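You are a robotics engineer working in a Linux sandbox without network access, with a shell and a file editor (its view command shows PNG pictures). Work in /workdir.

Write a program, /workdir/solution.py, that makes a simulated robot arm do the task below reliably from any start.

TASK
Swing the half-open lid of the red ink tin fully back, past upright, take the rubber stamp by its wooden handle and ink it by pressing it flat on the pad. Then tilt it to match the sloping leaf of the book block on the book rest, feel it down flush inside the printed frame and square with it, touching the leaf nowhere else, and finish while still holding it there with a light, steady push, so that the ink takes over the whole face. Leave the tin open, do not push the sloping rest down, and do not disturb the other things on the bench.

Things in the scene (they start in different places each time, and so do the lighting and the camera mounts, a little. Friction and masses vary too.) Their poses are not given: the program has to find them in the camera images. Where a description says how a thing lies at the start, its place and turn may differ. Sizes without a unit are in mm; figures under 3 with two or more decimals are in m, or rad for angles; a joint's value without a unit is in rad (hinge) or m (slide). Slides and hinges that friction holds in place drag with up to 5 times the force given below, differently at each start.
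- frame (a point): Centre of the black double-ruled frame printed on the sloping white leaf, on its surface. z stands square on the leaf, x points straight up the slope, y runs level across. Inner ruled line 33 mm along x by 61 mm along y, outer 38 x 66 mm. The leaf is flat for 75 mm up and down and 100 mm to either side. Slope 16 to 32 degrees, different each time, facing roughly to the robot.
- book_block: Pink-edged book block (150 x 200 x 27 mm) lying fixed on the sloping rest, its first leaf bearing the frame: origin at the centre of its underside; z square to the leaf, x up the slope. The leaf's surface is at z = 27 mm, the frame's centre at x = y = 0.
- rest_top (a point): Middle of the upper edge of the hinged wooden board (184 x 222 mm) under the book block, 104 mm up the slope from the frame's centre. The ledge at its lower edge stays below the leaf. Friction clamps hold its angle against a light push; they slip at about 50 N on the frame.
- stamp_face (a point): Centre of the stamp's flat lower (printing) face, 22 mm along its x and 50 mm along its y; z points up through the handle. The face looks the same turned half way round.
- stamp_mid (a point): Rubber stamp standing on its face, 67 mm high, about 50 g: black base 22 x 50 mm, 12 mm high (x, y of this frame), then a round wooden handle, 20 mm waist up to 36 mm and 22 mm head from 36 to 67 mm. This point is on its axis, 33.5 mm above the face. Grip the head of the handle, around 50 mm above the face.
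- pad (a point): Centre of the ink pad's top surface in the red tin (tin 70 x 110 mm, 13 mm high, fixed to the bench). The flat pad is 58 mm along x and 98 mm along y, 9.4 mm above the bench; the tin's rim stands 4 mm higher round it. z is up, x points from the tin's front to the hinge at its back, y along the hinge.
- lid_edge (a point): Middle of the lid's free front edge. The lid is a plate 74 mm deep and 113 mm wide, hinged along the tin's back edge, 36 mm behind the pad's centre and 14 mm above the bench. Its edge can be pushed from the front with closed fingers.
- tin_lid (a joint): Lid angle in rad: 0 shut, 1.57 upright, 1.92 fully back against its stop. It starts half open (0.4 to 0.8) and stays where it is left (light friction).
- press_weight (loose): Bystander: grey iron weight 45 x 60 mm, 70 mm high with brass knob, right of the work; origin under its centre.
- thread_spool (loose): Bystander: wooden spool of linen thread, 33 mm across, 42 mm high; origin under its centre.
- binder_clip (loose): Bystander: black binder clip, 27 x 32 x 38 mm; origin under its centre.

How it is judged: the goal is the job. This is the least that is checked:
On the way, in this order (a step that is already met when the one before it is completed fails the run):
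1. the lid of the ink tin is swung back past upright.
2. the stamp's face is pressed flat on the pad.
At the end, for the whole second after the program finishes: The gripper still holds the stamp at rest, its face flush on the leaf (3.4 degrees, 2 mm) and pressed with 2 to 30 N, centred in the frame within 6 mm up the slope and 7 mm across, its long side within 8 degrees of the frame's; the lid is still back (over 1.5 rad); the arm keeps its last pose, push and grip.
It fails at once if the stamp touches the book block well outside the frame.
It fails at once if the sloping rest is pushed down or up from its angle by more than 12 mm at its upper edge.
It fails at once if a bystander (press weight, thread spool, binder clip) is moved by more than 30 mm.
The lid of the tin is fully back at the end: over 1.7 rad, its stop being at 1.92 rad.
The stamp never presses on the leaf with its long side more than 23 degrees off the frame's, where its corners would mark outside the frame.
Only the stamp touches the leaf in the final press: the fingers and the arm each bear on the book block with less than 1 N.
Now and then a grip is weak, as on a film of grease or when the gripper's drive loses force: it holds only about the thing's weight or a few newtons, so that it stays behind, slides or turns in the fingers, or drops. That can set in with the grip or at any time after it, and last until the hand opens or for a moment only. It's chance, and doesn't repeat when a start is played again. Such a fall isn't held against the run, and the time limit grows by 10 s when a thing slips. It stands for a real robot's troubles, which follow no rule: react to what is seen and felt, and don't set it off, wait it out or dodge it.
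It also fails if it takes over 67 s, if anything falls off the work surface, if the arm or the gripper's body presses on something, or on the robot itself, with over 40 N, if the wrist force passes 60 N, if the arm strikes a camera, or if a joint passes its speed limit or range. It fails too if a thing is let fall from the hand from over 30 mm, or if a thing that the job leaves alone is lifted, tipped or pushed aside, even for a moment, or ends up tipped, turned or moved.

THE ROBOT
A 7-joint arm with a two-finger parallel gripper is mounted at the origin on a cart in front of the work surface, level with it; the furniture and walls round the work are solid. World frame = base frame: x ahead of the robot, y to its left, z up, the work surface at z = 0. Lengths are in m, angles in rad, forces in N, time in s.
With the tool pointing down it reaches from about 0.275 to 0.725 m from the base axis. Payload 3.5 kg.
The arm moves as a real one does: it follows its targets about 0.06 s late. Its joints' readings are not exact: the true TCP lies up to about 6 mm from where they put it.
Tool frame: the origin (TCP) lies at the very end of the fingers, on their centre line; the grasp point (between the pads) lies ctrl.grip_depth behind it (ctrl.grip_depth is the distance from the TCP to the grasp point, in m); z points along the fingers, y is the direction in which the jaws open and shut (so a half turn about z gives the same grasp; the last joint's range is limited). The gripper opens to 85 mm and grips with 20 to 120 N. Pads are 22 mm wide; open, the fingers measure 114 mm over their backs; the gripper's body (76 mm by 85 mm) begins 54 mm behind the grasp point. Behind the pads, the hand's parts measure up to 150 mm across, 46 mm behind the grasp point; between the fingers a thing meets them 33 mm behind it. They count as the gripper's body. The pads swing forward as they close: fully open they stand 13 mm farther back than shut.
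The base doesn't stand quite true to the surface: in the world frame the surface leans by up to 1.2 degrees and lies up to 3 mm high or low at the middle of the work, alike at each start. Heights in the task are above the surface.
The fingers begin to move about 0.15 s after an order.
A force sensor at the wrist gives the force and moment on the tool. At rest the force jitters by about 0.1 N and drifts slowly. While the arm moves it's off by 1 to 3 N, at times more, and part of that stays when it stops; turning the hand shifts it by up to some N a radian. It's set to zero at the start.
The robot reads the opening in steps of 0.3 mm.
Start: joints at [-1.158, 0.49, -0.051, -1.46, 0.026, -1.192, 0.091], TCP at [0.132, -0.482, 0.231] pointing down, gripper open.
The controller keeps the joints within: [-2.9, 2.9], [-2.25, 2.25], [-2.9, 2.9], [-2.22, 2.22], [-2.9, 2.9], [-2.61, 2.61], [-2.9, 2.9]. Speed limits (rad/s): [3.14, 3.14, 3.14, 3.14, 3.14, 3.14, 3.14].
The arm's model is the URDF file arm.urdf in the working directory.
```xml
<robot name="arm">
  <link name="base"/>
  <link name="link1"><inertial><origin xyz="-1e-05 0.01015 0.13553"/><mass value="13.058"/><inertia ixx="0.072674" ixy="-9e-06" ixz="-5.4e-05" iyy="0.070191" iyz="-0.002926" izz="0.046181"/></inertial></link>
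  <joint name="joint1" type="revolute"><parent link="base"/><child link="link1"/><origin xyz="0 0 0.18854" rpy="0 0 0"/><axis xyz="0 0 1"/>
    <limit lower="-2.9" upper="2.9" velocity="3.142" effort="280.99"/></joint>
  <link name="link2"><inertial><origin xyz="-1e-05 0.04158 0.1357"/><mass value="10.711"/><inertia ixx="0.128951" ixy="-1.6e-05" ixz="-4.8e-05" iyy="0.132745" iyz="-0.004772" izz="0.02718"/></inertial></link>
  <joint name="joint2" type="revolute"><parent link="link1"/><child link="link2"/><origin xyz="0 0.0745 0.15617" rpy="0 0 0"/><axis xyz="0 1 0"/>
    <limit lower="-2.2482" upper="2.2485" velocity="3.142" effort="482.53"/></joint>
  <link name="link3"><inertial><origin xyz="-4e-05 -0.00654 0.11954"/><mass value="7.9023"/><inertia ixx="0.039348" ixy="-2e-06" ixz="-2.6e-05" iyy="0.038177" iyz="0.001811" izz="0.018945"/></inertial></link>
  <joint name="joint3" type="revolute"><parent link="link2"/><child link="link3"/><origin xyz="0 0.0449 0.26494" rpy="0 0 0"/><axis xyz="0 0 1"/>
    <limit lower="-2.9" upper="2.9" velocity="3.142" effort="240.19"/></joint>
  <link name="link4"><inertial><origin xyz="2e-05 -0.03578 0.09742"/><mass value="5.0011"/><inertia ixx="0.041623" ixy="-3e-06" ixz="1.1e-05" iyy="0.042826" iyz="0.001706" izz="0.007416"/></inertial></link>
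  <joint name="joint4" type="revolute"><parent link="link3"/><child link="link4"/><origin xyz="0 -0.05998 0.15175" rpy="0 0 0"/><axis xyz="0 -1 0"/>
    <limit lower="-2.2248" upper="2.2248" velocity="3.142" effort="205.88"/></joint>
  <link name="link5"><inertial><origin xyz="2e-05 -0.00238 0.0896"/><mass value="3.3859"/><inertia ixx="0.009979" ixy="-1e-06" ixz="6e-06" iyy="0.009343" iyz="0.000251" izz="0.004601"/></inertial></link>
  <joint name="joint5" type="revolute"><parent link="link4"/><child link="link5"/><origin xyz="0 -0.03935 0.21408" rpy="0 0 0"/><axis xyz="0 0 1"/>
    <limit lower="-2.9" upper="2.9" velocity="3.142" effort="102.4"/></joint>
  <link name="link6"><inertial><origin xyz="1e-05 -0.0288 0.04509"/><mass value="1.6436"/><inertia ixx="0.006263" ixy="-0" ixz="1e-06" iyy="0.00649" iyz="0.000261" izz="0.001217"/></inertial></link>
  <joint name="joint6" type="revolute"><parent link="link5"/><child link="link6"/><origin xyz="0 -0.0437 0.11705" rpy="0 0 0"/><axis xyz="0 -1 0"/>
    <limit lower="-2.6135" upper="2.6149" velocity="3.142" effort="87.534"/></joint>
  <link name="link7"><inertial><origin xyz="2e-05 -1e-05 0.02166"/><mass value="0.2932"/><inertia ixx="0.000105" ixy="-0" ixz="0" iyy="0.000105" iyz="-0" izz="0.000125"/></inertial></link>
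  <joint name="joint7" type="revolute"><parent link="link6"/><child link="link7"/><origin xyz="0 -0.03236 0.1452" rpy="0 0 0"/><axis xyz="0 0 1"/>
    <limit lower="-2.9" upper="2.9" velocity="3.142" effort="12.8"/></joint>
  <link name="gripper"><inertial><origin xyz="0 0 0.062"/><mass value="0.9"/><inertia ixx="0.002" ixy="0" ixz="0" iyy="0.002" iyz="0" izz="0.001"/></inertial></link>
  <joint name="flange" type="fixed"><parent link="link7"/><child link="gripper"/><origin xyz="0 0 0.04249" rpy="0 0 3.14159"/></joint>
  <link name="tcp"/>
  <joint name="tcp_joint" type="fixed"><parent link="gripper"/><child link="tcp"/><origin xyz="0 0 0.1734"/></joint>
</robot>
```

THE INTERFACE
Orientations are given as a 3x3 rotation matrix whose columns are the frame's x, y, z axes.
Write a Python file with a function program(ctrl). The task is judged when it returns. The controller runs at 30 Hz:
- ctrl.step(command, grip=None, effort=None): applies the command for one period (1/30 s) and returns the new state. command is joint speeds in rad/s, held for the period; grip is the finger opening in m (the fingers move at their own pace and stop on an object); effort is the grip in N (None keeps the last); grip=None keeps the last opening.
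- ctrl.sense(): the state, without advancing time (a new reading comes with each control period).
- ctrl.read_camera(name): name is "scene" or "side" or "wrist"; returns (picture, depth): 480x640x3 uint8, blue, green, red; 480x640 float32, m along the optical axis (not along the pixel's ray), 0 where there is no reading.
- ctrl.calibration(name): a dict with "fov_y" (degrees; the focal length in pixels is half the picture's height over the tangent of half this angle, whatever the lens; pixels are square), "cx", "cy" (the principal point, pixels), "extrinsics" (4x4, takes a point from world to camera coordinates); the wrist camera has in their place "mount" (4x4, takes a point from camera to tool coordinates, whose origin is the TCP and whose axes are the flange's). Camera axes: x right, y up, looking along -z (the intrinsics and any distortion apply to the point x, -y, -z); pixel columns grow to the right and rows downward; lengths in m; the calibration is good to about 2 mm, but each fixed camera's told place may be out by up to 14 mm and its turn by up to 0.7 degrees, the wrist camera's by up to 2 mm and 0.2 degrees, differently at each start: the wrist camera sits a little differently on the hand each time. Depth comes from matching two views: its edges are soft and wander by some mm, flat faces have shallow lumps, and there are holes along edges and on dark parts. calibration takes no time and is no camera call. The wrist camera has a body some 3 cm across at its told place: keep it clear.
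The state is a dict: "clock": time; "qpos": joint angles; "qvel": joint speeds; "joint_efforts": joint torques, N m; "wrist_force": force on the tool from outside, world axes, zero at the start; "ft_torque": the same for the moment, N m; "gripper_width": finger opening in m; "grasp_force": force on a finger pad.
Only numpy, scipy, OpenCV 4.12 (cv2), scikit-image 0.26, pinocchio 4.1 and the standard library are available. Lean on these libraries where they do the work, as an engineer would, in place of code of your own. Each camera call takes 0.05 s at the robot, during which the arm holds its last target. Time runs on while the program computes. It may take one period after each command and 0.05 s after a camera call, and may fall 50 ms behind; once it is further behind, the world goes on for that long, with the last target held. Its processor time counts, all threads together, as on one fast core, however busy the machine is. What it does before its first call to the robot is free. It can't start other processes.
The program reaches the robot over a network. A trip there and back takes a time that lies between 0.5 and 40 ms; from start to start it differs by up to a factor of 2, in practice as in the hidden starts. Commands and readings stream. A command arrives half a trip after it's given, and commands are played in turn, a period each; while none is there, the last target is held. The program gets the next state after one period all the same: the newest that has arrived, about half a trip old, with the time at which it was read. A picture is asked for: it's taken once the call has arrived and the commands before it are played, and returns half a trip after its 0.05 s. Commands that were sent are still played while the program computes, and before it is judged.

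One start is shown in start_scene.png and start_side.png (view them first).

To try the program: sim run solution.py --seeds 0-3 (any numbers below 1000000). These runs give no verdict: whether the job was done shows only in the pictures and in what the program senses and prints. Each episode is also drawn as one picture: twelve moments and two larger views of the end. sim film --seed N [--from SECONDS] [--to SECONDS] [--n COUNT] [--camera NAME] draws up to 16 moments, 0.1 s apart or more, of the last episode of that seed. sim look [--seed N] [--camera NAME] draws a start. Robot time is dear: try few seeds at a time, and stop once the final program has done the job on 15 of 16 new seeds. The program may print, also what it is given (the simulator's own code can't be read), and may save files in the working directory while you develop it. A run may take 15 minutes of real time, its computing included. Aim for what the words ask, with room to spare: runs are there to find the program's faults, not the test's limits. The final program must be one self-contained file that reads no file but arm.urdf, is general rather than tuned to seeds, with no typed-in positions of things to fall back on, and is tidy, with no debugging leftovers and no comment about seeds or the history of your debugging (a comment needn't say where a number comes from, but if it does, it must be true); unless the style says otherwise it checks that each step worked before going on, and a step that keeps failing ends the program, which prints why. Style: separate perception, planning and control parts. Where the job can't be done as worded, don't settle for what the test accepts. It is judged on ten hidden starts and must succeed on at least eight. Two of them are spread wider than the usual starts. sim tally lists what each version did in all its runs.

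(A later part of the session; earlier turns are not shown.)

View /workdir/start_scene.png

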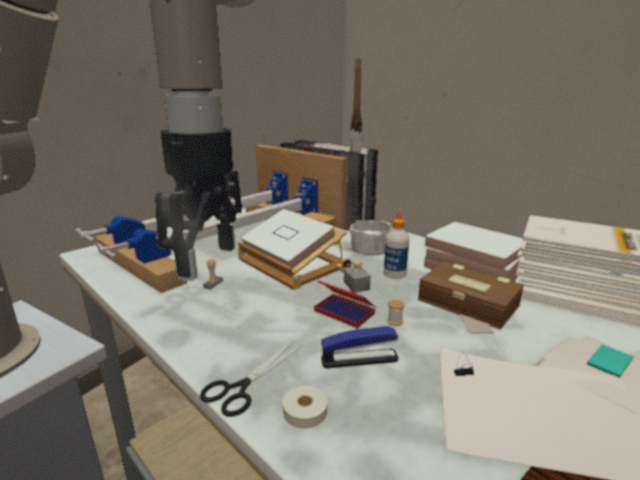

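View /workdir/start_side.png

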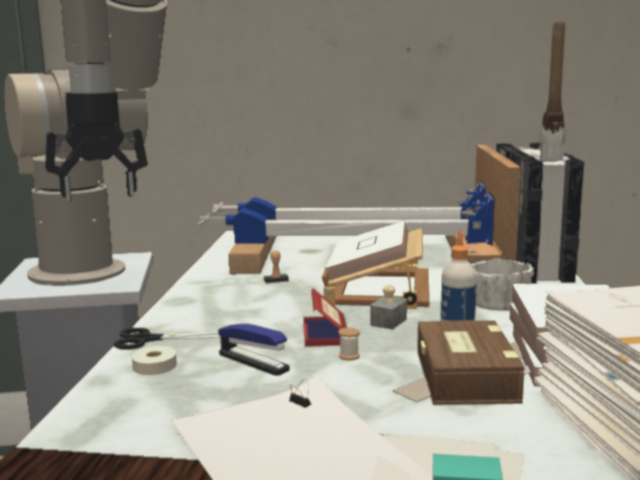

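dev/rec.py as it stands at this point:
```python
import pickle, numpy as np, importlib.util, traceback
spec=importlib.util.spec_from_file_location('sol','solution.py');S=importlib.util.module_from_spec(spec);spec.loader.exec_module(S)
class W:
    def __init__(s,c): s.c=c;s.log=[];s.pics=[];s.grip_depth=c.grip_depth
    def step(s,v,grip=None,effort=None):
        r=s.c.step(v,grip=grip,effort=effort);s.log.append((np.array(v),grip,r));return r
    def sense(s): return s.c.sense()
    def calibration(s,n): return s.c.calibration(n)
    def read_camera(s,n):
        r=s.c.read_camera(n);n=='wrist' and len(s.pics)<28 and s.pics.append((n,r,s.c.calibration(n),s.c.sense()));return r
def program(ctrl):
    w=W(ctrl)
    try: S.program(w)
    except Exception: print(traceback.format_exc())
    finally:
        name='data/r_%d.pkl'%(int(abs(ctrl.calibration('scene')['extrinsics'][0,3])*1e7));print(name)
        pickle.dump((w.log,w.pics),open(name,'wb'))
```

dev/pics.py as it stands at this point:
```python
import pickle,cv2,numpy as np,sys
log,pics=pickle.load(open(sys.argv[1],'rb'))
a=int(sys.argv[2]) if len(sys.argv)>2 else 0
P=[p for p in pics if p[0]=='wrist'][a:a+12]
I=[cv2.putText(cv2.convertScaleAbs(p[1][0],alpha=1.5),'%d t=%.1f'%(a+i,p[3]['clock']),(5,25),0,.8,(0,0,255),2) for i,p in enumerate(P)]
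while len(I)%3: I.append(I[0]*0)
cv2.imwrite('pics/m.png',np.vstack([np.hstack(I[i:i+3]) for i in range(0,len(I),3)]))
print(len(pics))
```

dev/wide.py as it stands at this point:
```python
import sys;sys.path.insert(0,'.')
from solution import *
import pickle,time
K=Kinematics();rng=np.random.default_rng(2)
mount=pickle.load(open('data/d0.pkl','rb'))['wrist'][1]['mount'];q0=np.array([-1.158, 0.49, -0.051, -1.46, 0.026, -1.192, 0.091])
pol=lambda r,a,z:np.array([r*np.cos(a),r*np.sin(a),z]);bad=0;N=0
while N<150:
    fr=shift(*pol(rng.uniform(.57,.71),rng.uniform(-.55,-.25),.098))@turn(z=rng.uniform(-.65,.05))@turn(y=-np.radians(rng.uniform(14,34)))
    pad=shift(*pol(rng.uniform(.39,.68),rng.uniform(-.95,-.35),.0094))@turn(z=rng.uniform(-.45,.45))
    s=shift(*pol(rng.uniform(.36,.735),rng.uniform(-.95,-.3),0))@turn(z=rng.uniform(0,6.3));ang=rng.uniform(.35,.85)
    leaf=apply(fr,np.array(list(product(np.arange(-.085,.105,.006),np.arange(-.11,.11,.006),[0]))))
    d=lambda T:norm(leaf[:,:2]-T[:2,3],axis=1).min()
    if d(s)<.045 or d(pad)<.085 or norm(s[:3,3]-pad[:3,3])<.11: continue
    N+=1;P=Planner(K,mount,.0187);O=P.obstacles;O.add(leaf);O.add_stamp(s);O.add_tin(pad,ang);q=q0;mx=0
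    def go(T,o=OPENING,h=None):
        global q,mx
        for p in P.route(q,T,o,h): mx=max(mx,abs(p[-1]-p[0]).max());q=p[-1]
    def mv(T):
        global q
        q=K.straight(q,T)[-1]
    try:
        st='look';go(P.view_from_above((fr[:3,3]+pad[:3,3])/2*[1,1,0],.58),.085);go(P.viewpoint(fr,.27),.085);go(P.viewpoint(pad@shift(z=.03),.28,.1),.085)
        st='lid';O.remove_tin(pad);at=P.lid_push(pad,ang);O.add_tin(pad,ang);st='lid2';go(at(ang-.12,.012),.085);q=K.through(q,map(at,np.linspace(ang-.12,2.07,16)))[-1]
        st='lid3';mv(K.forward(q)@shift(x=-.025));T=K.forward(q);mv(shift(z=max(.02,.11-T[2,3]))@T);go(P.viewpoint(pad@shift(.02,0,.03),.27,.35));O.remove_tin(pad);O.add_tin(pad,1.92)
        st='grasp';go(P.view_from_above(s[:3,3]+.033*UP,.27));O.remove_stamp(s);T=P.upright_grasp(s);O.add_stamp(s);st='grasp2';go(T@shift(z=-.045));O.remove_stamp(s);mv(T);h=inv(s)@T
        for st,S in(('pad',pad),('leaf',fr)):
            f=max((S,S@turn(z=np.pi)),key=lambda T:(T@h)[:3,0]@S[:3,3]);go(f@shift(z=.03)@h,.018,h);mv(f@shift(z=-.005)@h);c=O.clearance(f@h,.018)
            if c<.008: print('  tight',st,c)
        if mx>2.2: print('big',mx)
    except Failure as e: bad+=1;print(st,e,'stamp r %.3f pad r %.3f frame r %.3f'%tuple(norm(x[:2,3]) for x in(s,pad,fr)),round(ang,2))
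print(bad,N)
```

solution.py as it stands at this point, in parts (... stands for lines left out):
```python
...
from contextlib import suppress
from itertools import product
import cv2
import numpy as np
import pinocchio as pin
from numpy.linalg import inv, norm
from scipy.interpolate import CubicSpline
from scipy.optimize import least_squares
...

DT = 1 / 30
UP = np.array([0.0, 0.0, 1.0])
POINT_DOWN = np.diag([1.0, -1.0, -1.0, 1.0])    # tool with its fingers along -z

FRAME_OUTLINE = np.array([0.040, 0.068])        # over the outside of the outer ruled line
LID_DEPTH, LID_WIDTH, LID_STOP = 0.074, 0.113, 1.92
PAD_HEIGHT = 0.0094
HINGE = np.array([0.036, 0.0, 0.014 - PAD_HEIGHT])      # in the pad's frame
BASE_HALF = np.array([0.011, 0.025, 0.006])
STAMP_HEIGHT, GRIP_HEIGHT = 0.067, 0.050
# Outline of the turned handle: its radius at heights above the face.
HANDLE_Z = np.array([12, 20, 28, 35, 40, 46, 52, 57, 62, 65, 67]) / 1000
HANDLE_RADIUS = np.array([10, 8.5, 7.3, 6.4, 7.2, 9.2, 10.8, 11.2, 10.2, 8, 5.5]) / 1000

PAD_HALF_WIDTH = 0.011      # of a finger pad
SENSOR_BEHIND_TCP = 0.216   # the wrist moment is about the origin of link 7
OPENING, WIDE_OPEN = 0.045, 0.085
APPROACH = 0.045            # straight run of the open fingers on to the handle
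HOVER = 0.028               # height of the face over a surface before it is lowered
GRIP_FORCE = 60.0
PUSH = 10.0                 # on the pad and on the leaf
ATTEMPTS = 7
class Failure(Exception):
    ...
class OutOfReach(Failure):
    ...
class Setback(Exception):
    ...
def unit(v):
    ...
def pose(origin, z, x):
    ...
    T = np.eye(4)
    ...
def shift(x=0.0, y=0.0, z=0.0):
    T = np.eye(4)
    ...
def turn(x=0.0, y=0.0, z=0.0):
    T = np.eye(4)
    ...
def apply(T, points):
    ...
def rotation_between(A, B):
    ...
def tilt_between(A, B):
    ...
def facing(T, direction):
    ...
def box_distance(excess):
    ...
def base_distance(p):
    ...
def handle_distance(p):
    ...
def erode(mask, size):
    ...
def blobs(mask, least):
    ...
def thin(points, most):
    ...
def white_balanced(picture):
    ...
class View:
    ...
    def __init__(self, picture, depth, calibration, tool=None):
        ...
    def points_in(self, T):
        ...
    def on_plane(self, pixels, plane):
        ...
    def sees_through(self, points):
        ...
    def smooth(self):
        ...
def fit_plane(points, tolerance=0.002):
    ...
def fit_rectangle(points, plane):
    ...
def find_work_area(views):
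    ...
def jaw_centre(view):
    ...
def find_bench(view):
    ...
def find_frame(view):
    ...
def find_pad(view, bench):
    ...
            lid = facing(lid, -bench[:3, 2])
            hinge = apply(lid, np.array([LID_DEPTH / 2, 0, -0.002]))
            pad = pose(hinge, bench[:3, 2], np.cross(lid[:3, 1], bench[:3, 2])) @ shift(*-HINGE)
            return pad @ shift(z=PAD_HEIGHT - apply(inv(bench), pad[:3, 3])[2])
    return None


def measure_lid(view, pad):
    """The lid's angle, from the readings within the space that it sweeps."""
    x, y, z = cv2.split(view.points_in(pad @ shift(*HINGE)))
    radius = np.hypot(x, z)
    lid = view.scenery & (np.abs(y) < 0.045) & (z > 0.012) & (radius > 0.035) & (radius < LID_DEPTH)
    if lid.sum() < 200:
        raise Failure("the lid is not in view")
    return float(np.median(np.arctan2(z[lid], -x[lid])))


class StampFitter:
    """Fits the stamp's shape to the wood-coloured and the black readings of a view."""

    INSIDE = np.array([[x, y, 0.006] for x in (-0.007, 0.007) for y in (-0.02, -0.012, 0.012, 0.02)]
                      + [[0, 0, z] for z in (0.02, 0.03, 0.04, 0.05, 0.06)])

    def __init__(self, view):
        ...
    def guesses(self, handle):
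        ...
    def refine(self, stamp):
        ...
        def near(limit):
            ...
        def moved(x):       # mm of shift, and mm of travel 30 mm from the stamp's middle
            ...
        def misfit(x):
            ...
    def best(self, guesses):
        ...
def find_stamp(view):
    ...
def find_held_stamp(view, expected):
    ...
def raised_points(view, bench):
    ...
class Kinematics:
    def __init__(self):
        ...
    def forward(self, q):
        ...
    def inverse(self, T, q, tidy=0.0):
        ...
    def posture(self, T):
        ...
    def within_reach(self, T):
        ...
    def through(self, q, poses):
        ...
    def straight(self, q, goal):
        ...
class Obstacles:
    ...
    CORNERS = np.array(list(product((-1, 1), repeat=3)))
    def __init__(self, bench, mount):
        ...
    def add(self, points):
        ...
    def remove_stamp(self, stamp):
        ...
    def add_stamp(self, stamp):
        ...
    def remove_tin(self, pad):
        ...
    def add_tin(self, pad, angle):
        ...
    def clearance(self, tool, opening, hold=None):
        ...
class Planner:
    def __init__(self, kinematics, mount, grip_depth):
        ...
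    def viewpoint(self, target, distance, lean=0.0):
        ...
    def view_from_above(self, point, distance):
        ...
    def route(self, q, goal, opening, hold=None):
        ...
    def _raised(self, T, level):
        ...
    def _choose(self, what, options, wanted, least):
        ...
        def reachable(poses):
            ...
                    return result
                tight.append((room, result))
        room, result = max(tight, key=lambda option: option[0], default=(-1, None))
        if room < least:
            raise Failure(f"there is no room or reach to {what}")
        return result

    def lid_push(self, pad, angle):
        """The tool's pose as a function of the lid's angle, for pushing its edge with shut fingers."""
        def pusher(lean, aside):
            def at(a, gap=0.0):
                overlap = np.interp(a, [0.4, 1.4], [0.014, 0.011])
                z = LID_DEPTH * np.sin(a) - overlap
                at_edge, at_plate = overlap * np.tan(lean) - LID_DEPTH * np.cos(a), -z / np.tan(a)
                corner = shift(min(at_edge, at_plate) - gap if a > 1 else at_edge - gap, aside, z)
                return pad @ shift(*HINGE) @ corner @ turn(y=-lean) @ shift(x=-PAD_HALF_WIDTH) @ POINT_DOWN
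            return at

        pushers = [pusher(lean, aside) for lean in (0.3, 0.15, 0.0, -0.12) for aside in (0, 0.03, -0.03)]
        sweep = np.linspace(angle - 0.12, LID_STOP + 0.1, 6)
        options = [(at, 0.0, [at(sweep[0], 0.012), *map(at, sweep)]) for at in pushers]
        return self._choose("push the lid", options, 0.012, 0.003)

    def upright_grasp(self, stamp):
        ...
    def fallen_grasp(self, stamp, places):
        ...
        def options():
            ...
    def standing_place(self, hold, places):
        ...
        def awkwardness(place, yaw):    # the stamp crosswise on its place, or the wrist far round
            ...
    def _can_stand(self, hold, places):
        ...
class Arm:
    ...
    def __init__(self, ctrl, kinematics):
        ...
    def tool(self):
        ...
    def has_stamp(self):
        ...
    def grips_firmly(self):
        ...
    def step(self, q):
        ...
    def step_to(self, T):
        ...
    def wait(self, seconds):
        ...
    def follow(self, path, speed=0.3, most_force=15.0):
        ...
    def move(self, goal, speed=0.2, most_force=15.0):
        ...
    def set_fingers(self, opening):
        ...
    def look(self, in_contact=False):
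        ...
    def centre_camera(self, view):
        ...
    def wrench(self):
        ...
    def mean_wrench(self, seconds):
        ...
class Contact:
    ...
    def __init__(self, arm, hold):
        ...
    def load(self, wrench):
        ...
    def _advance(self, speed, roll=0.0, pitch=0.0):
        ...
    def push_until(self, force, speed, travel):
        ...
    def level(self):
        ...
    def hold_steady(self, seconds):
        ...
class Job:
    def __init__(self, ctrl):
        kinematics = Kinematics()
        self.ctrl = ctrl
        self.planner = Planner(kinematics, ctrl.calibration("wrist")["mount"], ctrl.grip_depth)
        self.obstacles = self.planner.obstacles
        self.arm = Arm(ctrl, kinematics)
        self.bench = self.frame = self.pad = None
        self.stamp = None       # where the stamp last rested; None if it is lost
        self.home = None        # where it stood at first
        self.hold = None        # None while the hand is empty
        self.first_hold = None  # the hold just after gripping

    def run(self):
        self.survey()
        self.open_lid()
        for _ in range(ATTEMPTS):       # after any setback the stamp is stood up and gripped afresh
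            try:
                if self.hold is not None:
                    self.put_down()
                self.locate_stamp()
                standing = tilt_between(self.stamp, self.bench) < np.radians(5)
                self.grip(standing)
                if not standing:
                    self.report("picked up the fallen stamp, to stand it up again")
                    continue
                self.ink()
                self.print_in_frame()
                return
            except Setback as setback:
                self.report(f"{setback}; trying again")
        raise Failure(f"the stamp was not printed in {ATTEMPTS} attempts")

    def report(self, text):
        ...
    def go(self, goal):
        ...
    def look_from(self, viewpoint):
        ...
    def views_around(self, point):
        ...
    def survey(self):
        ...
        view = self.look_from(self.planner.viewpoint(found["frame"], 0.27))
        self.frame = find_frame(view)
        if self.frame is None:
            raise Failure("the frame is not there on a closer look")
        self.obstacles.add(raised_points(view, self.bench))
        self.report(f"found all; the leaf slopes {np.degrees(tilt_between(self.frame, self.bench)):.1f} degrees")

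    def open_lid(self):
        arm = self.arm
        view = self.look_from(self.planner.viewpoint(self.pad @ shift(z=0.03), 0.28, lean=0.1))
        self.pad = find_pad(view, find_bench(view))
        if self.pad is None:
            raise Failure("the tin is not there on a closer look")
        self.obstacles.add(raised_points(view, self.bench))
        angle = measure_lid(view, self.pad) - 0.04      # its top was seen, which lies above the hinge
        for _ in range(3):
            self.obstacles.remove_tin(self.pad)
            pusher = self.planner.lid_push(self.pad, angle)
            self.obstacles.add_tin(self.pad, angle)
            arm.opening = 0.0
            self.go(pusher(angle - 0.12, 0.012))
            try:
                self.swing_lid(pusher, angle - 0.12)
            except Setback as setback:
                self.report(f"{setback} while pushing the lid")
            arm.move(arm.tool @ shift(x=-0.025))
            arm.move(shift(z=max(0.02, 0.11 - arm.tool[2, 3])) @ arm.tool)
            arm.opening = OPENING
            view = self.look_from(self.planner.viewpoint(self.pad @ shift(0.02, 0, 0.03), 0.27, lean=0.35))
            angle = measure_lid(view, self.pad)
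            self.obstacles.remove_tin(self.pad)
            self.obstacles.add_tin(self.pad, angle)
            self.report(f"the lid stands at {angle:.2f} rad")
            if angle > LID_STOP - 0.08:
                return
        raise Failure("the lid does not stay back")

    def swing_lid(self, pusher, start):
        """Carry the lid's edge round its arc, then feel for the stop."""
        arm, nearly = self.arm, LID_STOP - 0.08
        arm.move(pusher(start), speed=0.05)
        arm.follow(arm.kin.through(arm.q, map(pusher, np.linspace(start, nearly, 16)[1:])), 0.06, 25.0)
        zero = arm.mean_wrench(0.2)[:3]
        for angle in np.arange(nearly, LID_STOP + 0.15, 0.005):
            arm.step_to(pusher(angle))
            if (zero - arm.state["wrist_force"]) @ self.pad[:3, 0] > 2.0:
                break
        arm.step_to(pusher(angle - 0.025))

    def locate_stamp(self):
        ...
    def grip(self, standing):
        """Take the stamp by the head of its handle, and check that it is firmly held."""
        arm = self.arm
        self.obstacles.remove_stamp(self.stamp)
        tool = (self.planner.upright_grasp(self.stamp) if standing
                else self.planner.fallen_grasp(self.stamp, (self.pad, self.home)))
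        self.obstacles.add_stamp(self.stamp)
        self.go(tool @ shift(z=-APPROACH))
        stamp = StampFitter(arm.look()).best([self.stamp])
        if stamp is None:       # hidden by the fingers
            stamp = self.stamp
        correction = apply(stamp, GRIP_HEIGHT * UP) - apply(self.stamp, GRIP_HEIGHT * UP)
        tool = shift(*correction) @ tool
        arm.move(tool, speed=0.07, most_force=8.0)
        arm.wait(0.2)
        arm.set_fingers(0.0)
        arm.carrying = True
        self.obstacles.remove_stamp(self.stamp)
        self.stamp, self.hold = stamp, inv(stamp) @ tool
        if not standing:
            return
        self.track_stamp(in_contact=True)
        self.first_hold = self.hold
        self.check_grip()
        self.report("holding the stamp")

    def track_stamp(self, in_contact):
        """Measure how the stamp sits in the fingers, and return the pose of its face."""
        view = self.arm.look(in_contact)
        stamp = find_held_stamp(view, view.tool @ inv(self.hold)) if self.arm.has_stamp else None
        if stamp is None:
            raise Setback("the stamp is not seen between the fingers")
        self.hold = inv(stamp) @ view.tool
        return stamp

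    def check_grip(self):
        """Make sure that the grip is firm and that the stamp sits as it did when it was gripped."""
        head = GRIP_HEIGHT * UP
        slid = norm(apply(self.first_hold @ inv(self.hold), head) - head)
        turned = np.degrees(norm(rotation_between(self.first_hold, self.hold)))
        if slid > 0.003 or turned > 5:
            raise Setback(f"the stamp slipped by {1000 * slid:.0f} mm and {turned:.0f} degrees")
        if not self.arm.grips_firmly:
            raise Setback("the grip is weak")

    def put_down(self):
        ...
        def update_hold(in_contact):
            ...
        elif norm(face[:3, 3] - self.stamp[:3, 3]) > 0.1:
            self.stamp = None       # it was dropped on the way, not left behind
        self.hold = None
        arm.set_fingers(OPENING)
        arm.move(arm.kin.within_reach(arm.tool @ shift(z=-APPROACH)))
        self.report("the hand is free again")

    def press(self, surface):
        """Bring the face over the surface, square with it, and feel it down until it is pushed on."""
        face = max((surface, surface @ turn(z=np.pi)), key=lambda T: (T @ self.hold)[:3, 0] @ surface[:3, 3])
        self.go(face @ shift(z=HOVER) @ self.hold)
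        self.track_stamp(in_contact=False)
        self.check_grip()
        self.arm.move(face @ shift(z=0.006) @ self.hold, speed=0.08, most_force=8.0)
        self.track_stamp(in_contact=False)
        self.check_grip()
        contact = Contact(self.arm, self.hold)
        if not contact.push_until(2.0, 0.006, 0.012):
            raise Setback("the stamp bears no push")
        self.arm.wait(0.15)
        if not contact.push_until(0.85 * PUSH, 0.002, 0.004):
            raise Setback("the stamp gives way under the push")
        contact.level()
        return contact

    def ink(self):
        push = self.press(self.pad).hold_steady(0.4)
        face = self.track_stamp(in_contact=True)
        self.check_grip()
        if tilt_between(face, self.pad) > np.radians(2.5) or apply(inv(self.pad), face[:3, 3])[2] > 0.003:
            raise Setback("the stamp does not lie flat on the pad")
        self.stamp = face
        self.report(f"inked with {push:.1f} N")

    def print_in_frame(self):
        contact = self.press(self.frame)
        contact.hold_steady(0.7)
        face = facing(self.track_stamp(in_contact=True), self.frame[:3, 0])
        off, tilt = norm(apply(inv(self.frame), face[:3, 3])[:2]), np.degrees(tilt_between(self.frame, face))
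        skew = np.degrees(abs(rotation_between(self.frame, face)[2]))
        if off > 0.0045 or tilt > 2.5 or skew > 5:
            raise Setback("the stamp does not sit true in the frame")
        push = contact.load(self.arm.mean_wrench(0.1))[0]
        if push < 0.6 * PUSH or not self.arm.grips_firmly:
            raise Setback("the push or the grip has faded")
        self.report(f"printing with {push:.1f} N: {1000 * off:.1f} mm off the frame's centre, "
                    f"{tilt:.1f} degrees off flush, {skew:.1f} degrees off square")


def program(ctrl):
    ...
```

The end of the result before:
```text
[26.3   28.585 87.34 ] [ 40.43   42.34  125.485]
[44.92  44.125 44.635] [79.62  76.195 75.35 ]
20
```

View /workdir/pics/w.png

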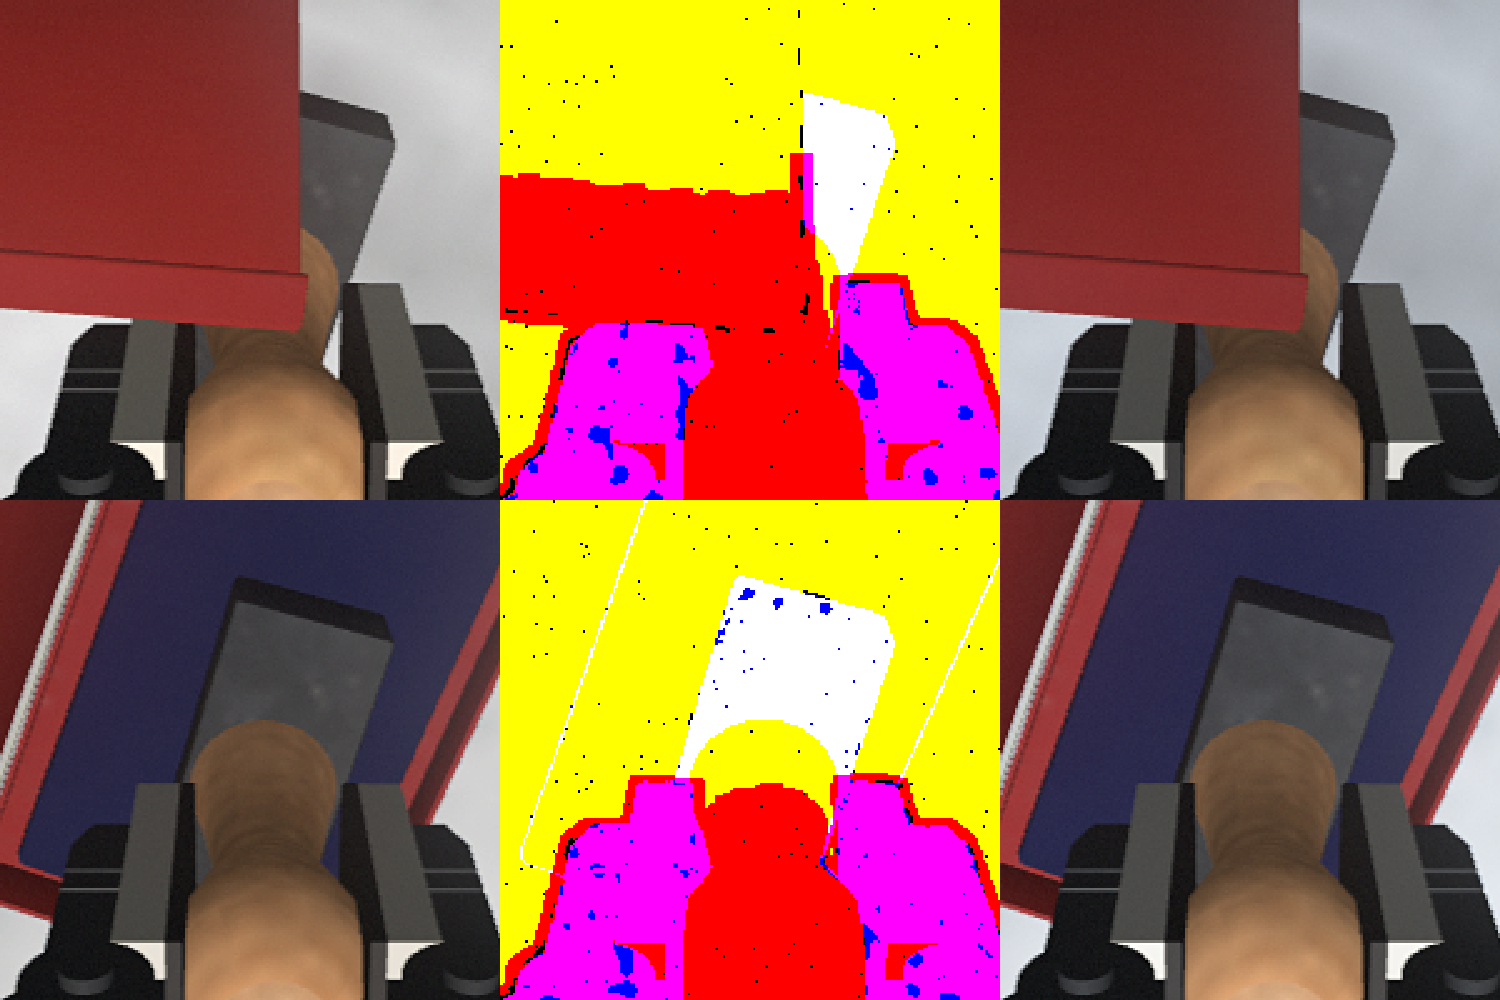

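```bash
cd /workdir; python3 - <<'E'
s=open('solution.py').read()
def rep(a,b):
    global s
    assert s.count(a)==1,(s.count(a),a);s=s.replace(a,b)
def between(a,b,new):
    global s
    i=s.index(a);j=s.index(b,i);s=s[:i]+new+s[j:]
between("def measure_lid","class StampFitter",'''def measure_lid(view, pad):
    """The lid's angle, from the red readings within the space that it sweeps, or None."""
    x, y, z = cv2.split(view.points_in(pad @ shift(*HINGE)))
    radius = np.hypot(x, z)
    swept = (np.abs(y) < LID_WIDTH / 2) & (z > 0.012) & (radius > 0.035) & (radius < LID_DEPTH + 0.003)
    lid = swept & view.red & view.scenery
    return float(np.median(np.arctan2(z[lid], -x[lid]))) if lid.sum() > 200 else None


''')
rep("for aside in (0, 0.03, -0.03)","for aside in (0, 0.04, -0.04)")
rep("PAD_HEIGHT = 0.0094\n","LID_BACK = LID_STOP - 0.1   # the least measured angle that counts as fully back\nPAD_HEIGHT = 0.0094\n")
rep("""        self.first_hold = None  # the hold just after gripping
""","""        self.first_hold = None  # the hold when the fingers shut
        self.lid = None         # the lid's angle when it was last seen
        self.view = None        # the latest picture from the wrist
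""")
rep("""        self.open_lid()
        for _ in""","""        self.measure_tin()
        for _ in""")
rep("""                    self.put_down()
""","""                    self.put_down()
                if self.lid < LID_BACK:
                    self.open_lid()
""")
between("    def open_lid(self)","    def swing_lid",'''    def measure_tin(self):
        view = self.look_from(self.planner.viewpoint(self.pad @ shift(z=0.03), 0.28, lean=0.1))
        self.pad = find_pad(view, find_bench(view))
        top = None if self.pad is None else measure_lid(view, self.pad)
        if top is None:
            raise Failure("the tin is not there on a closer look")
        self.obstacles.add(raised_points(view, self.bench))
        self.lid = top - 0.04       # the lid's top lies above its hinge

    def update_lid(self, view):
        self.lid = measure_lid(view, self.pad) or self.lid
        self.obstacles.remove_tin(self.pad)
        self.obstacles.add_tin(self.pad, self.lid)

    def open_lid(self):
        arm, start = self.arm, self.lid - 0.12
        self.obstacles.remove_tin(self.pad)
        self.obstacles.add_stamp(self.stamp or self.home)
        pusher = self.planner.lid_push(self.pad, start)
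        self.obstacles.add_tin(self.pad, self.lid)
        arm.opening = 0.0
        self.go(pusher(start, 0.012))
        try:
            self.swing_lid(pusher, start)
        except Setback as setback:
            self.report(f"{setback} while pushing the lid")
        arm.move(arm.tool @ shift(x=-0.025))
        arm.move(shift(z=max(0.02, 0.11 - arm.tool[2, 3])) @ arm.tool)
        arm.opening = OPENING
        self.update_lid(self.look_from(self.planner.viewpoint(self.pad @ shift(0.02, 0, 0.03), 0.27, lean=0.35)))
        if self.lid < LID_BACK:
            raise Setback(f"the lid is only at {self.lid:.2f} rad")
        self.report(f"the lid stands at {self.lid:.2f} rad")

''')
rep("        self.obstacles.add_stamp(self.stamp or self.home)\n","        if self.stamp is not None:      # it may be standing in the tin\n            self.obstacles.add_stamp(self.stamp)\n")
rep("def lid_push(self, pad, angle)","def lid_push(self, pad, start)")
rep("np.linspace(angle - 0.12, LID_STOP + 0.1, 6)","np.linspace(start, LID_STOP + 0.1, 6)")
between("        self.stamp, self.hold = stamp, inv(stamp) @ tool","    def track_stamp",'''        self.stamp = stamp
        self.hold = self.first_hold = inv(stamp) @ tool
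        self.check_grip()
        self.report("holding the stamp" if standing else "holding the fallen stamp, to stand it up again")

''')
rep("""                if not standing:
                    self.report("picked up the fallen stamp, to stand it up again")
                    continue
                self.ink()
                self.print_in_frame()
                return
""","""                if standing:
                    self.ink()
                    self.print_in_frame()
                    return
""")
rep("view = self.arm.look(in_contact)","view = self.view = self.arm.look(in_contact)")
rep("# the latest picture from the wrist","# the latest picture of the held stamp")
rep("slid > 0.003 or turned > 5:","slid > 0.005 or turned > 10:")
rep("firm and that the stamp sits as it did when it was gripped","firm and that the stamp sits much as it did when it was gripped")
rep("""            raise Setback("the grip is weak")""","""            raise Setback("the grip is weak" if self.arm.has_stamp else "the fingers are empty")""")
rep("""        self.report(f"inked with {push:.1f} N")""","""        self.update_lid(self.view)
        if self.lid < LID_BACK:
            raise Setback("the lid has been knocked forward")
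        self.report(f"inked with {push:.1f} N; the lid is at {self.lid:.2f} rad")""")
rep('raise Failure(f"the stamp was not printed in {ATTEMPTS} attempts")','raise Failure(f"the job was not done in {ATTEMPTS} attempts")')
rep("""        for _ in range(ATTEMPTS):       # after any setback the stamp is stood up and gripped afresh""","""        for _ in range(ATTEMPTS):       # after a setback the stamp is stood up and gripped afresh""")
rep("""        self.obstacles.add_tin(self.pad, self.lid)

    def open_lid""","""        self.obstacles.add_tin(self.pad, self.lid)

    def open_lid""")
open('solution.py','w').write(s)
E
awk 'length>115' solution.py; cat > dev/l.py <<'E'
import sys;sys.path.insert(0,'.')
from solution import *
import pickle,glob
K=Kinematics()
for f in glob.glob('data/r_*'):
    V=[View(*p[1],p[2],K.forward(p[3]['qpos'])) for p in pickle.load(open(f,'rb'))[1] if p[0]=='wrist']
    pad=find_pad(V[2],find_bench(V[2]))
    print(f,[(i,round(measure_lid(v,pad) or 0,2)) for i,v in enumerate(V) if i in(2,3) or norm(v.tool[:3,3]-pad[:3,3])<.045])
E
python3 dev/l.py; sed -i 's/P.lid_push(pad,ang)/P.lid_push(pad,ang-.12)/' dev/wide.py; python3 dev/wide.py | tail -1
```

```text
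data/r_6064553.pkl [(2, 0.83), (3, 1.95), (8, 0)]
data/r_5932890.pkl [(2, 0.76), (3, 1.93), (8, 1.95)]
data/r_6133238.pkl [(2, 0.67), (3, 1.93), (8, 1.91), (9, 1.92)]
data/r_5983804.pkl [(2, 0.79), (3, 1.93), (12, 0), (14, 0)]
data/r_6225561.pkl [(2, 0.76), (3, 1.93), (8, 1.95)]
data/r_6119721.pkl [(2, 0.63), (3, 1.93), (8, 0)]
data/r_6147219.pkl [(2, 0.55), (3, 1.94), (8, 1.91), (9, 1.91), (10, 1.91), (13, 0), (15, 1.91), (16, 0)]
data/r_6085584.pkl [(2, 0.55), (3, 0.57), (10, 1.91), (11, 0)]
0 150
```

```bash
cd /workdir; python3 - <<'E'
s=open('solution.py').read()
def rep(a,b):
    global s
    assert s.count(a)==1,(s.count(a),a);s=s.replace(a,b)
rep('''    def press(self, surface):
        """Bring the face over the surface, square with it, and feel it down until it is pushed on."""''','''    def hover(self, surface):
        """Bring the face over the surface and square with it; return the pose to press it to."""''')
rep('''        self.check_grip()
        self.arm.move(face @ shift(z=0.006)''','''        self.check_grip()
        return face

    def press(self, face):
        """Feel the hovering face down until it lies flush and is pushed on."""
        self.arm.move(face @ shift(z=0.006)''')
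rep('''        self.update_lid(self.view)
        if self.lid < LID_BACK:
            raise Setback("the lid has been knocked forward")
''','')
rep('''        push = self.press(self.pad).hold_steady(0.4)
''','''        target = self.hover(self.pad)
        self.update_lid(self.view)
        if self.lid < LID_BACK:
            raise Setback("the lid has been knocked forward")
        push = self.press(target).hold_steady(0.4)
''')
rep("self.press(self.frame)","self.press(self.hover(self.frame))")
open('solution.py','w').write(s)
E
sed -i 's/<.045/<.07/' dev/l.py; python3 dev/l.py; md5sum solution.py; sim run solution.py --seeds 103,200-204
```

```text
data/r_6064553.pkl [(2, 0.83), (3, 1.95), (7, 1.91), (8, 0)]
data/r_5932890.pkl [(2, 0.76), (3, 1.93), (7, 1.92), (8, 1.95)]
data/r_6133238.pkl [(2, 0.67), (3, 1.93), (7, 1.91), (8, 1.91), (9, 1.92)]
data/r_5983804.pkl [(2, 0.79), (3, 1.93), (7, 1.91), (8, 1.91), (9, 1.92), (12, 0), (13, 1.91), (14, 0)]
data/r_6225561.pkl [(2, 0.76), (3, 1.93), (7, 1.92), (8, 1.95)]
data/r_6119721.pkl [(2, 0.63), (3, 1.93), (7, 1.91), (8, 0)]
data/r_6147219.pkl [(2, 0.55), (3, 1.94), (7, 1.91), (8, 1.91), (9, 1.91), (10, 1.91), (13, 0), (14, 1.91), (15, 1.91), (16, 0)]
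data/r_6085584.pkl [(2, 0.55), (3, 0.57), (10, 1.91), (11, 0)]
046d9c0b8f0fa2d201a4840c9cebcfa8  solution.py
seed 103: ran (34.79 s, 0.79 s of it while the program computed)
  peaks (forces smoothed over 0.04 s; joint_speed as a share of its limit): {'wrist_N': 21.17, 'joint_speed': 0.62}
  printed:
      3.4 s  found all; the leaf slopes 29.8 degrees
     11.3 s  the lid stands at 1.94 rad
     17.8 s  holding the stamp
     26.2 s  inked with 13.4 N; the lid is at 1.92 rad
     33.5 s  printing with 9.0 N: 0.3 mm off the frame's centre, 0.8 degrees off flush, 0.3 degrees off square
seed 200: ran (33.6 s, 0.92 s of it while the program computed)
  peaks (forces smoothed over 0.04 s; joint_speed as a share of its limit): {'wrist_N': 20.93, 'joint_speed': 0.56}
  printed:
      3.9 s  found all; the leaf slopes 25.3 degrees
     11.4 s  the lid stands at 1.93 rad
     16.5 s  holding the stamp
     25.2 s  inked with 9.1 N; the lid is at 1.90 rad
     32.3 s  printing with 11.2 N: 1.9 mm off the frame's centre, 0.6 degrees off flush, 0.4 degrees off square
seed 201: ran (35.79 s, 0.97 s of it while the program computed)
  peaks (forces smoothed over 0.04 s; joint_speed as a share of its limit): {'wrist_N': 20.77, 'joint_speed': 0.58}
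  printed:
      4.2 s  found all; the leaf slopes 27.1 degrees
     12.1 s  the lid stands at 1.95 rad
     17.7 s  holding the stamp
     24.8 s  inked with 10.6 N; the lid is at 1.91 rad
     34.5 s  printing with 11.7 N: 1.4 mm off the frame's centre, 1.1 degrees off flush, 0.3 degrees off square
seed 202: ran (32.92 s, 0.85 s of it while the program computed)
  peaks (forces smoothed over 0.04 s; joint_speed as a share of its limit): {'wrist_N': 20.05, 'joint_speed': 0.57}
  printed:
      3.6 s  found all; the leaf slopes 21.0 degrees
     11.5 s  the lid stands at 1.95 rad
     17.0 s  holding the stamp
     23.8 s  inked with 19.7 N; the lid is at 1.93 rad
     31.6 s  printing with 8.6 N: 0.8 mm off the frame's centre, 0.8 degrees off flush, 0.8 degrees off square
seed 203: ran (33.95 s, 0.93 s of it while the program computed)
  peaks (forces smoothed over 0.04 s; joint_speed as a share of its limit): {'wrist_N': 19.98, 'joint_speed': 0.57}
  printed:
      3.8 s  found all; the leaf slopes 21.2 degrees
     11.9 s  the lid stands at 1.94 rad
     17.2 s  holding the stamp
     24.1 s  inked with 8.8 N; the lid is at 1.91 rad
     32.6 s  printing with 16.7 N: 0.7 mm off the frame's centre, 0.7 degrees off flush, 0.5 degrees off square
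seed 204: ran (34.16 s, 0.9 s of it while the program computed)
  peaks (forces smoothed over 0.04 s; joint_speed as a share of its limit): {'wrist_N': 18.85, 'joint_speed': 0.59}
  printed:
      3.6 s  found all; the leaf slopes 16.2 degrees
     11.6 s  the lid stands at 1.94 rad
     16.7 s  holding the stamp
     24.2 s  inked with 9.6 N; the lid is at 1.91 rad
     32.8 s  printing with 9.5 N: 0.7 mm off the frame's centre, 0.9 degrees off flush, 2.6 degrees off square
seed 103 drawn, picture: /workdir/pics/film_39_103.png
seed 200 drawn, picture: /workdir/pics/film_39_200.png
seed 201 drawn, picture: /workdir/pics/film_39_201.png
seed 202 drawn, picture: /workdir/pics/film_39_202.png
seed 203 drawn, picture: /workdir/pics/film_39_203.png
seed 204 drawn, picture: /workdir/pics/film_39_204.png
6 run
```

```bash
cd /workdir; sim run solution.py --seeds 205-210 | grep -v drawn; sim run solution.py --seeds 211-215 | grep -v drawn; ls pics | grep -E "_2[01][0-9].png"
```

```text
seed 205: ran (34.73 s, 0.92 s of it while the program computed)
  peaks (forces smoothed over 0.04 s; joint_speed as a share of its limit): {'wrist_N': 19.93, 'joint_speed': 0.6}
  printed:
      3.8 s  found all; the leaf slopes 22.9 degrees
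     11.5 s  the lid stands at 1.94 rad
     16.6 s  holding the stamp
     24.1 s  inked with 10.8 N; the lid is at 1.92 rad
     33.4 s  printing with 10.7 N: 0.7 mm off the frame's centre, 0.3 degrees off flush, 0.2 degrees off square
seed 206: ran (14.39 s, 0.29 s of it while the program computed)
  peaks (forces smoothed over 0.04 s; joint_speed as a share of its limit): {'wrist_N': 9.38, 'joint_speed': 0.56}
  printed:
      3.9 s  found all; the leaf slopes 30.5 degrees
     11.4 s  the lid stands at 1.94 rad
     13.0 s  stopped: there is no room or reach to grip the stamp
seed 207: ran (31.82 s, 0.92 s of it while the program computed)
  peaks (forces smoothed over 0.04 s; joint_speed as a share of its limit): {'wrist_N': 13.79, 'joint_speed': 0.61}
  printed:
      3.6 s  found all; the leaf slopes 29.0 degrees
     11.4 s  the lid stands at 1.93 rad
     17.0 s  holding the stamp
     24.2 s  inked with 9.2 N; the lid is at 1.90 rad
     30.5 s  printing with 14.1 N: 0.3 mm off the frame's centre, 0.1 degrees off flush, 0.1 degrees off square
seed 208: ran (38.09 s, 1.23 s of it while the program computed)
  peaks (forces smoothed over 0.04 s; joint_speed as a share of its limit): {'wrist_N': 22.16, 'joint_speed': 0.56}
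  printed:
      7.3 s  found all; the leaf slopes 31.0 degrees
     15.1 s  the lid stands at 1.94 rad
     20.7 s  holding the stamp
     29.7 s  inked with 10.9 N; the lid is at 1.93 rad
     36.8 s  printing with 12.2 N: 0.3 mm off the frame's centre, 0.4 degrees off flush, 0.2 degrees off square
seed 209: ran (33.1 s, 0.93 s of it while the program computed)
  peaks (forces smoothed over 0.04 s; joint_speed as a share of its limit): {'wrist_N': 19.66, 'joint_speed': 0.53}
  printed:
      3.9 s  found all; the leaf slopes 18.3 degrees
     11.7 s  the lid stands at 1.93 rad
     16.4 s  holding the stamp
     23.1 s  inked with 10.1 N; the lid is at 1.91 rad
     31.8 s  printing with 9.7 N: 0.4 mm off the frame's centre, 0.2 degrees off flush, 0.4 degrees off square
seed 210: ran (31.62 s, 0.86 s of it while the program computed)
  peaks (forces smoothed over 0.04 s; joint_speed as a share of its limit): {'wrist_N': 19.46, 'joint_speed': 0.56}
  printed:
      3.8 s  found all; the leaf slopes 16.4 degrees
     11.7 s  the lid stands at 1.94 rad
     16.2 s  holding the stamp
     23.0 s  inked with 13.5 N; the lid is at 1.91 rad
     30.3 s  printing with 8.7 N: 0.2 mm off the frame's centre, 0.5 degrees off flush, 0.1 degrees off square
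6 run
seed 211: ran (32.92 s, 1.08 s of it while the program computed)
  peaks (forces smoothed over 0.04 s; joint_speed as a share of its limit): {'wrist_N': 18.82, 'joint_speed': 0.51}
  printed:
      3.7 s  found all; the leaf slopes 21.3 degrees
     11.4 s  the lid stands at 1.93 rad
     16.4 s  holding the stamp
     23.0 s  inked with 13.2 N; the lid is at 1.91 rad
     31.6 s  printing with 8.8 N: 1.3 mm off the frame's centre, 0.6 degrees off flush, 1.5 degrees off square
seed 212: ran (32.33 s, 0.88 s of it while the program computed)
  peaks (forces smoothed over 0.04 s; joint_speed as a share of its limit): {'wrist_N': 20.75, 'joint_speed': 0.55}
  printed:
      3.7 s  found all; the leaf slopes 18.9 degrees
     11.7 s  the lid stands at 1.93 rad
     16.6 s  holding the stamp
     22.8 s  inked with 8.7 N; the lid is at 1.91 rad
     31.0 s  printing with 12.5 N: 0.4 mm off the frame's centre, 0.3 degrees off flush, 0.0 degrees off square
seed 213: ran (31.38 s, 0.92 s of it while the program computed)
  peaks (forces smoothed over 0.04 s; joint_speed as a share of its limit): {'wrist_N': 18.76, 'joint_speed': 0.53}
  printed:
      3.8 s  found all; the leaf slopes 22.4 degrees
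     11.6 s  the lid stands at 1.93 rad
     16.0 s  holding the stamp
     22.8 s  inked with 9.2 N; the lid is at 1.91 rad
     30.1 s  printing with 10.1 N: 0.5 mm off the frame's centre, 0.8 degrees off flush, 0.6 degrees off square
seed 214: ran (31.66 s, 1.08 s of it while the program computed)
  peaks (forces smoothed over 0.04 s; joint_speed as a share of its limit): {'wrist_N': 18.58, 'joint_speed': 0.53}
  printed:
      3.9 s  found all; the leaf slopes 23.7 degrees
     11.4 s  the lid stands at 1.93 rad
     15.9 s  holding the stamp
     22.9 s  inked with 13.3 N; the lid is at 1.91 rad
     30.3 s  printing with 9.7 N: 0.2 mm off the frame's centre, 0.1 degrees off flush, 0.1 degrees off square
seed 215: ran (44.56 s, 1.45 s of it while the program computed)
  peaks (forces smoothed over 0.04 s; joint_speed as a share of its limit): {'wrist_N': 19.79, 'joint_speed': 0.6}
  printed:
      3.7 s  found all; the leaf slopes 24.5 degrees
     11.2 s  the lid stands at 1.95 rad
     16.7 s  holding the stamp
     20.1 s  the stamp slipped by 3 mm and 13 degrees; trying again
     24.2 s  the hand is free again
     29.8 s  holding the stamp
     35.0 s  inked with 11.7 N; the lid is at 1.92 rad
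     43.2 s  printing with 13.2 N: 0.6 mm off the frame's centre, 0.5 degrees off flush, 0.0 degrees off square
5 run
film_39_200.png
film_39_201.png
film_39_202.png
film_39_203.png
film_39_204.png
film_45_205.png
film_45_206.png
film_45_207.png
film_45_208.png
film_45_209.png
film_45_210.png
film_50_211.png
film_50_212.png
film_50_213.png
film_50_214.png
film_50_215.png
```

```bash
cd /workdir; cp solution.py dev/v_15of16.py; sim run dev/rec.py --seeds 206; python3 dev/pics.py $(ls -t data/r_* | head -1) 0; ls -t data/r_* | head -1
```

View /workdir/pics/m.png

```text
seed 206: ran (14.39 s, 0.29 s of it while the program computed)
  peaks (forces smoothed over 0.04 s; joint_speed as a share of its limit): {'wrist_N': 8.95, 'joint_speed': 0.56}
  printed:
      3.9 s  found all; the leaf slopes 30.4 degrees
     11.4 s  the lid stands at 1.95 rad
     13.0 s  stopped: there is no room or reach to grip the stamp
    data/r_6005604.pkl
seed 206 drawn, picture: /workdir/pics/film_51_206.png
1 run
5
data/r_6005604.pkl
```

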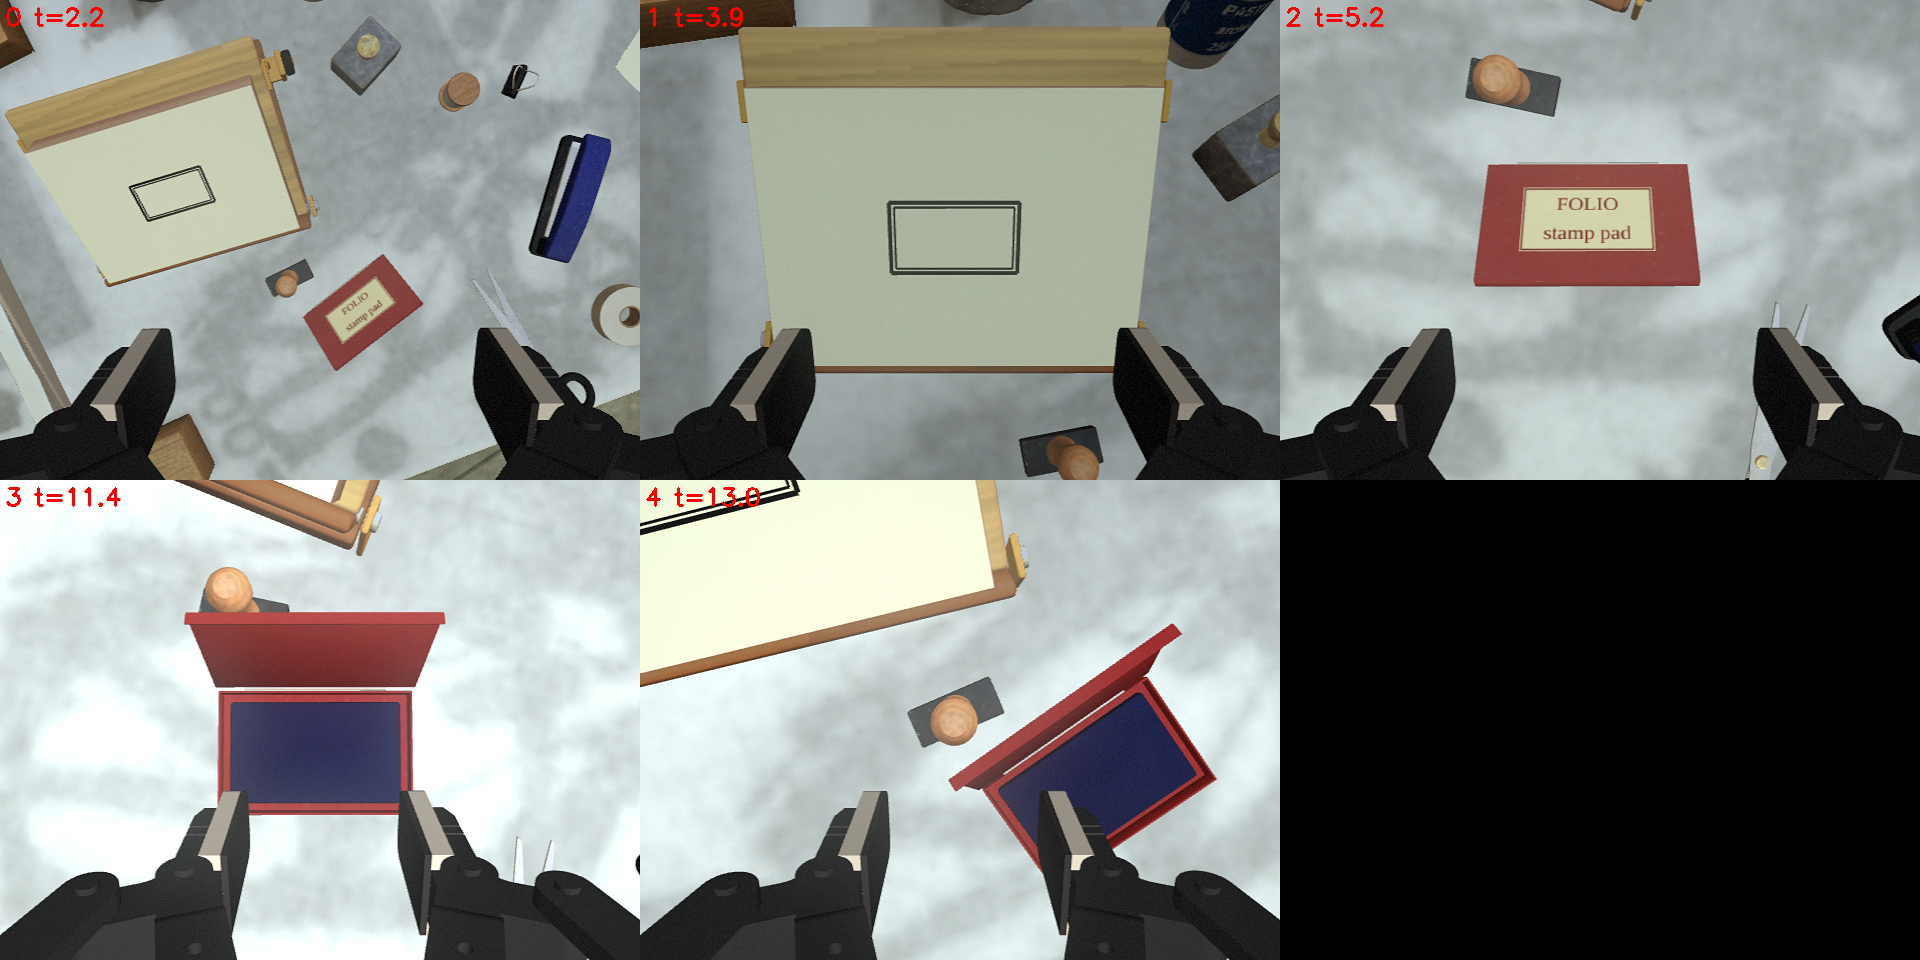

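```bash
cd /workdir; cat > dev/g2.py <<'E'
import sys;sys.path.insert(0,'.')
from solution import *
import pickle
np.set_printoptions(precision=0,suppress=True,linewidth=200)
K=Kinematics();P=pickle.load(open(sys.argv[1],'rb'))[1];V=[View(*p[1],p[2],K.forward(p[3]['qpos'])) for p in P[:5]]
b=find_bench(V[0]);pad=find_pad(V[2],find_bench(V[2]));s=find_stamp(V[4]);PL=Planner(K,P[0][2]['mount'],.0187);O=PL.obstacles;O.bench=b
for v in V[:3]:O.add(raised_points(v,b))
O.remove_tin(pad);O.add_tin(pad,1.95);O.add(raised_points(V[4],b));O.remove_stamp(s)
print('stamp in pad frame',apply(inv(pad),s[:3,3])*1e3)
p=apply(inv(pad),raised_points(V[4],b));p=p[(p[:,2]>.066)&(abs(p[:,1])<.06)&(p[:,0]<.07)];print('lid top x,z max',np.percentile(p[:,0],99)*1e3,np.percentile(p[:,2],99)*1e3+9.4)
for h in (.05,.055):
  head=pose(apply(s,h*UP),b[:3,2],s[:3,0]);head=facing(head,head[:3,3])
  for lean in (0,.1,.2,.3):
    print(h,lean,np.array([min(O.clearance(T@shift(z=z),OPENING) for z in(0,-.02,-.045))*1e3 for yaw in range(-30,46,5) for T in [head@turn(z=np.radians(yaw))@turn(y=lean)@shift(z=-.0187)@POINT_DOWN]]))
E
python3 dev/g2.py data/r_6005604.pkl; python3 dev/g2.py data/r_6147219.pkl
```

```text
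stamp in pad frame [80. 40. -9.]
lid top x,z max 63.19123483990893 86.54753710705796
0.05 0 [-15. -13. -13. -10. -10.  -7.  -5.  -2.   0.  -1.  -2.  -4.  -6.  -8.  -9. -11.]
0.05 0.1 [-13. -12. -10.  -9.  -6.  -5.  -1.   2.   4.   3.   1.  -1.  -2.  -4.  -6.  -8.]
0.05 0.2 [-11. -10.  -9.  -6.  -5.  -1.   1.   5.   7.   6.   4.   2.   1.  -1.  -3.  -5.]
0.05 0.3 [-10.  -8.  -5.  -5.  -2.   1.   3.   6.   7.   8.   7.   5.   2.   2.  -0.  -2.]
0.055 0 [-13. -13. -13. -10. -10.  -7.  -5.  -2.   1.  -1.  -2.  -4.  -6.  -8.  -9. -11.]
0.055 0.1 [-13. -12. -10. -10.  -7.  -5.  -2.   1.   4.   2.   1.  -1.  -3.  -5.  -7.  -9.]
0.055 0.2 [-12. -10. -10.  -7.  -5.  -2.   0.   4.   6.   5.   3.   1.  -0.  -2.  -4.  -6.]
0.055 0.3 [-10. -10.  -7.  -5.  -3.  -1.   2.   5.   8.   7.   5.   4.   2.   0.  -2.  -4.]
stamp in pad frame [93. 57. -9.]
lid top x,z max 61.85891162856378 86.11902276215896
0.05 0 [  3.   1.  -1.  -3.  -6.  -8. -11. -13. -13. -13. -11. -11. -10. -10.  -9.  -9.]
0.05 0.1 [ -0.  -2.  -4.  -7.  -9. -11. -14. -13. -13. -11. -10. -10. -10.  -9.  -9.  -9.]
0.05 0.2 [ -4.  -6.  -8. -10. -12. -14. -14. -12. -11. -11. -11. -10.  -9.  -9.  -9.  -6.]
0.05 0.3 [ -7.  -9. -11. -13. -15. -14. -13. -12. -11. -12. -11. -10.  -9.  -9.  -6.  -6.]
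0.055 0 [  3.   1.  -1.  -3.  -6.  -8. -11. -13. -13. -13. -11. -11. -10. -10.  -9.  -9.]
0.055 0.1 [  0.  -2.  -4.  -6.  -8. -11. -13. -13. -13. -11. -11. -10. -10.  -9.  -9.  -9.]
0.055 0.2 [ -3.  -5.  -7.  -9. -11. -13. -13. -13. -11. -11. -11. -10.  -9.  -9.  -9.  -7.]
0.055 0.3 [ -6.  -8. -10. -12. -12. -13. -13. -12. -11. -11. -11. -10.  -9.  -9.  -7.  -5.]
```

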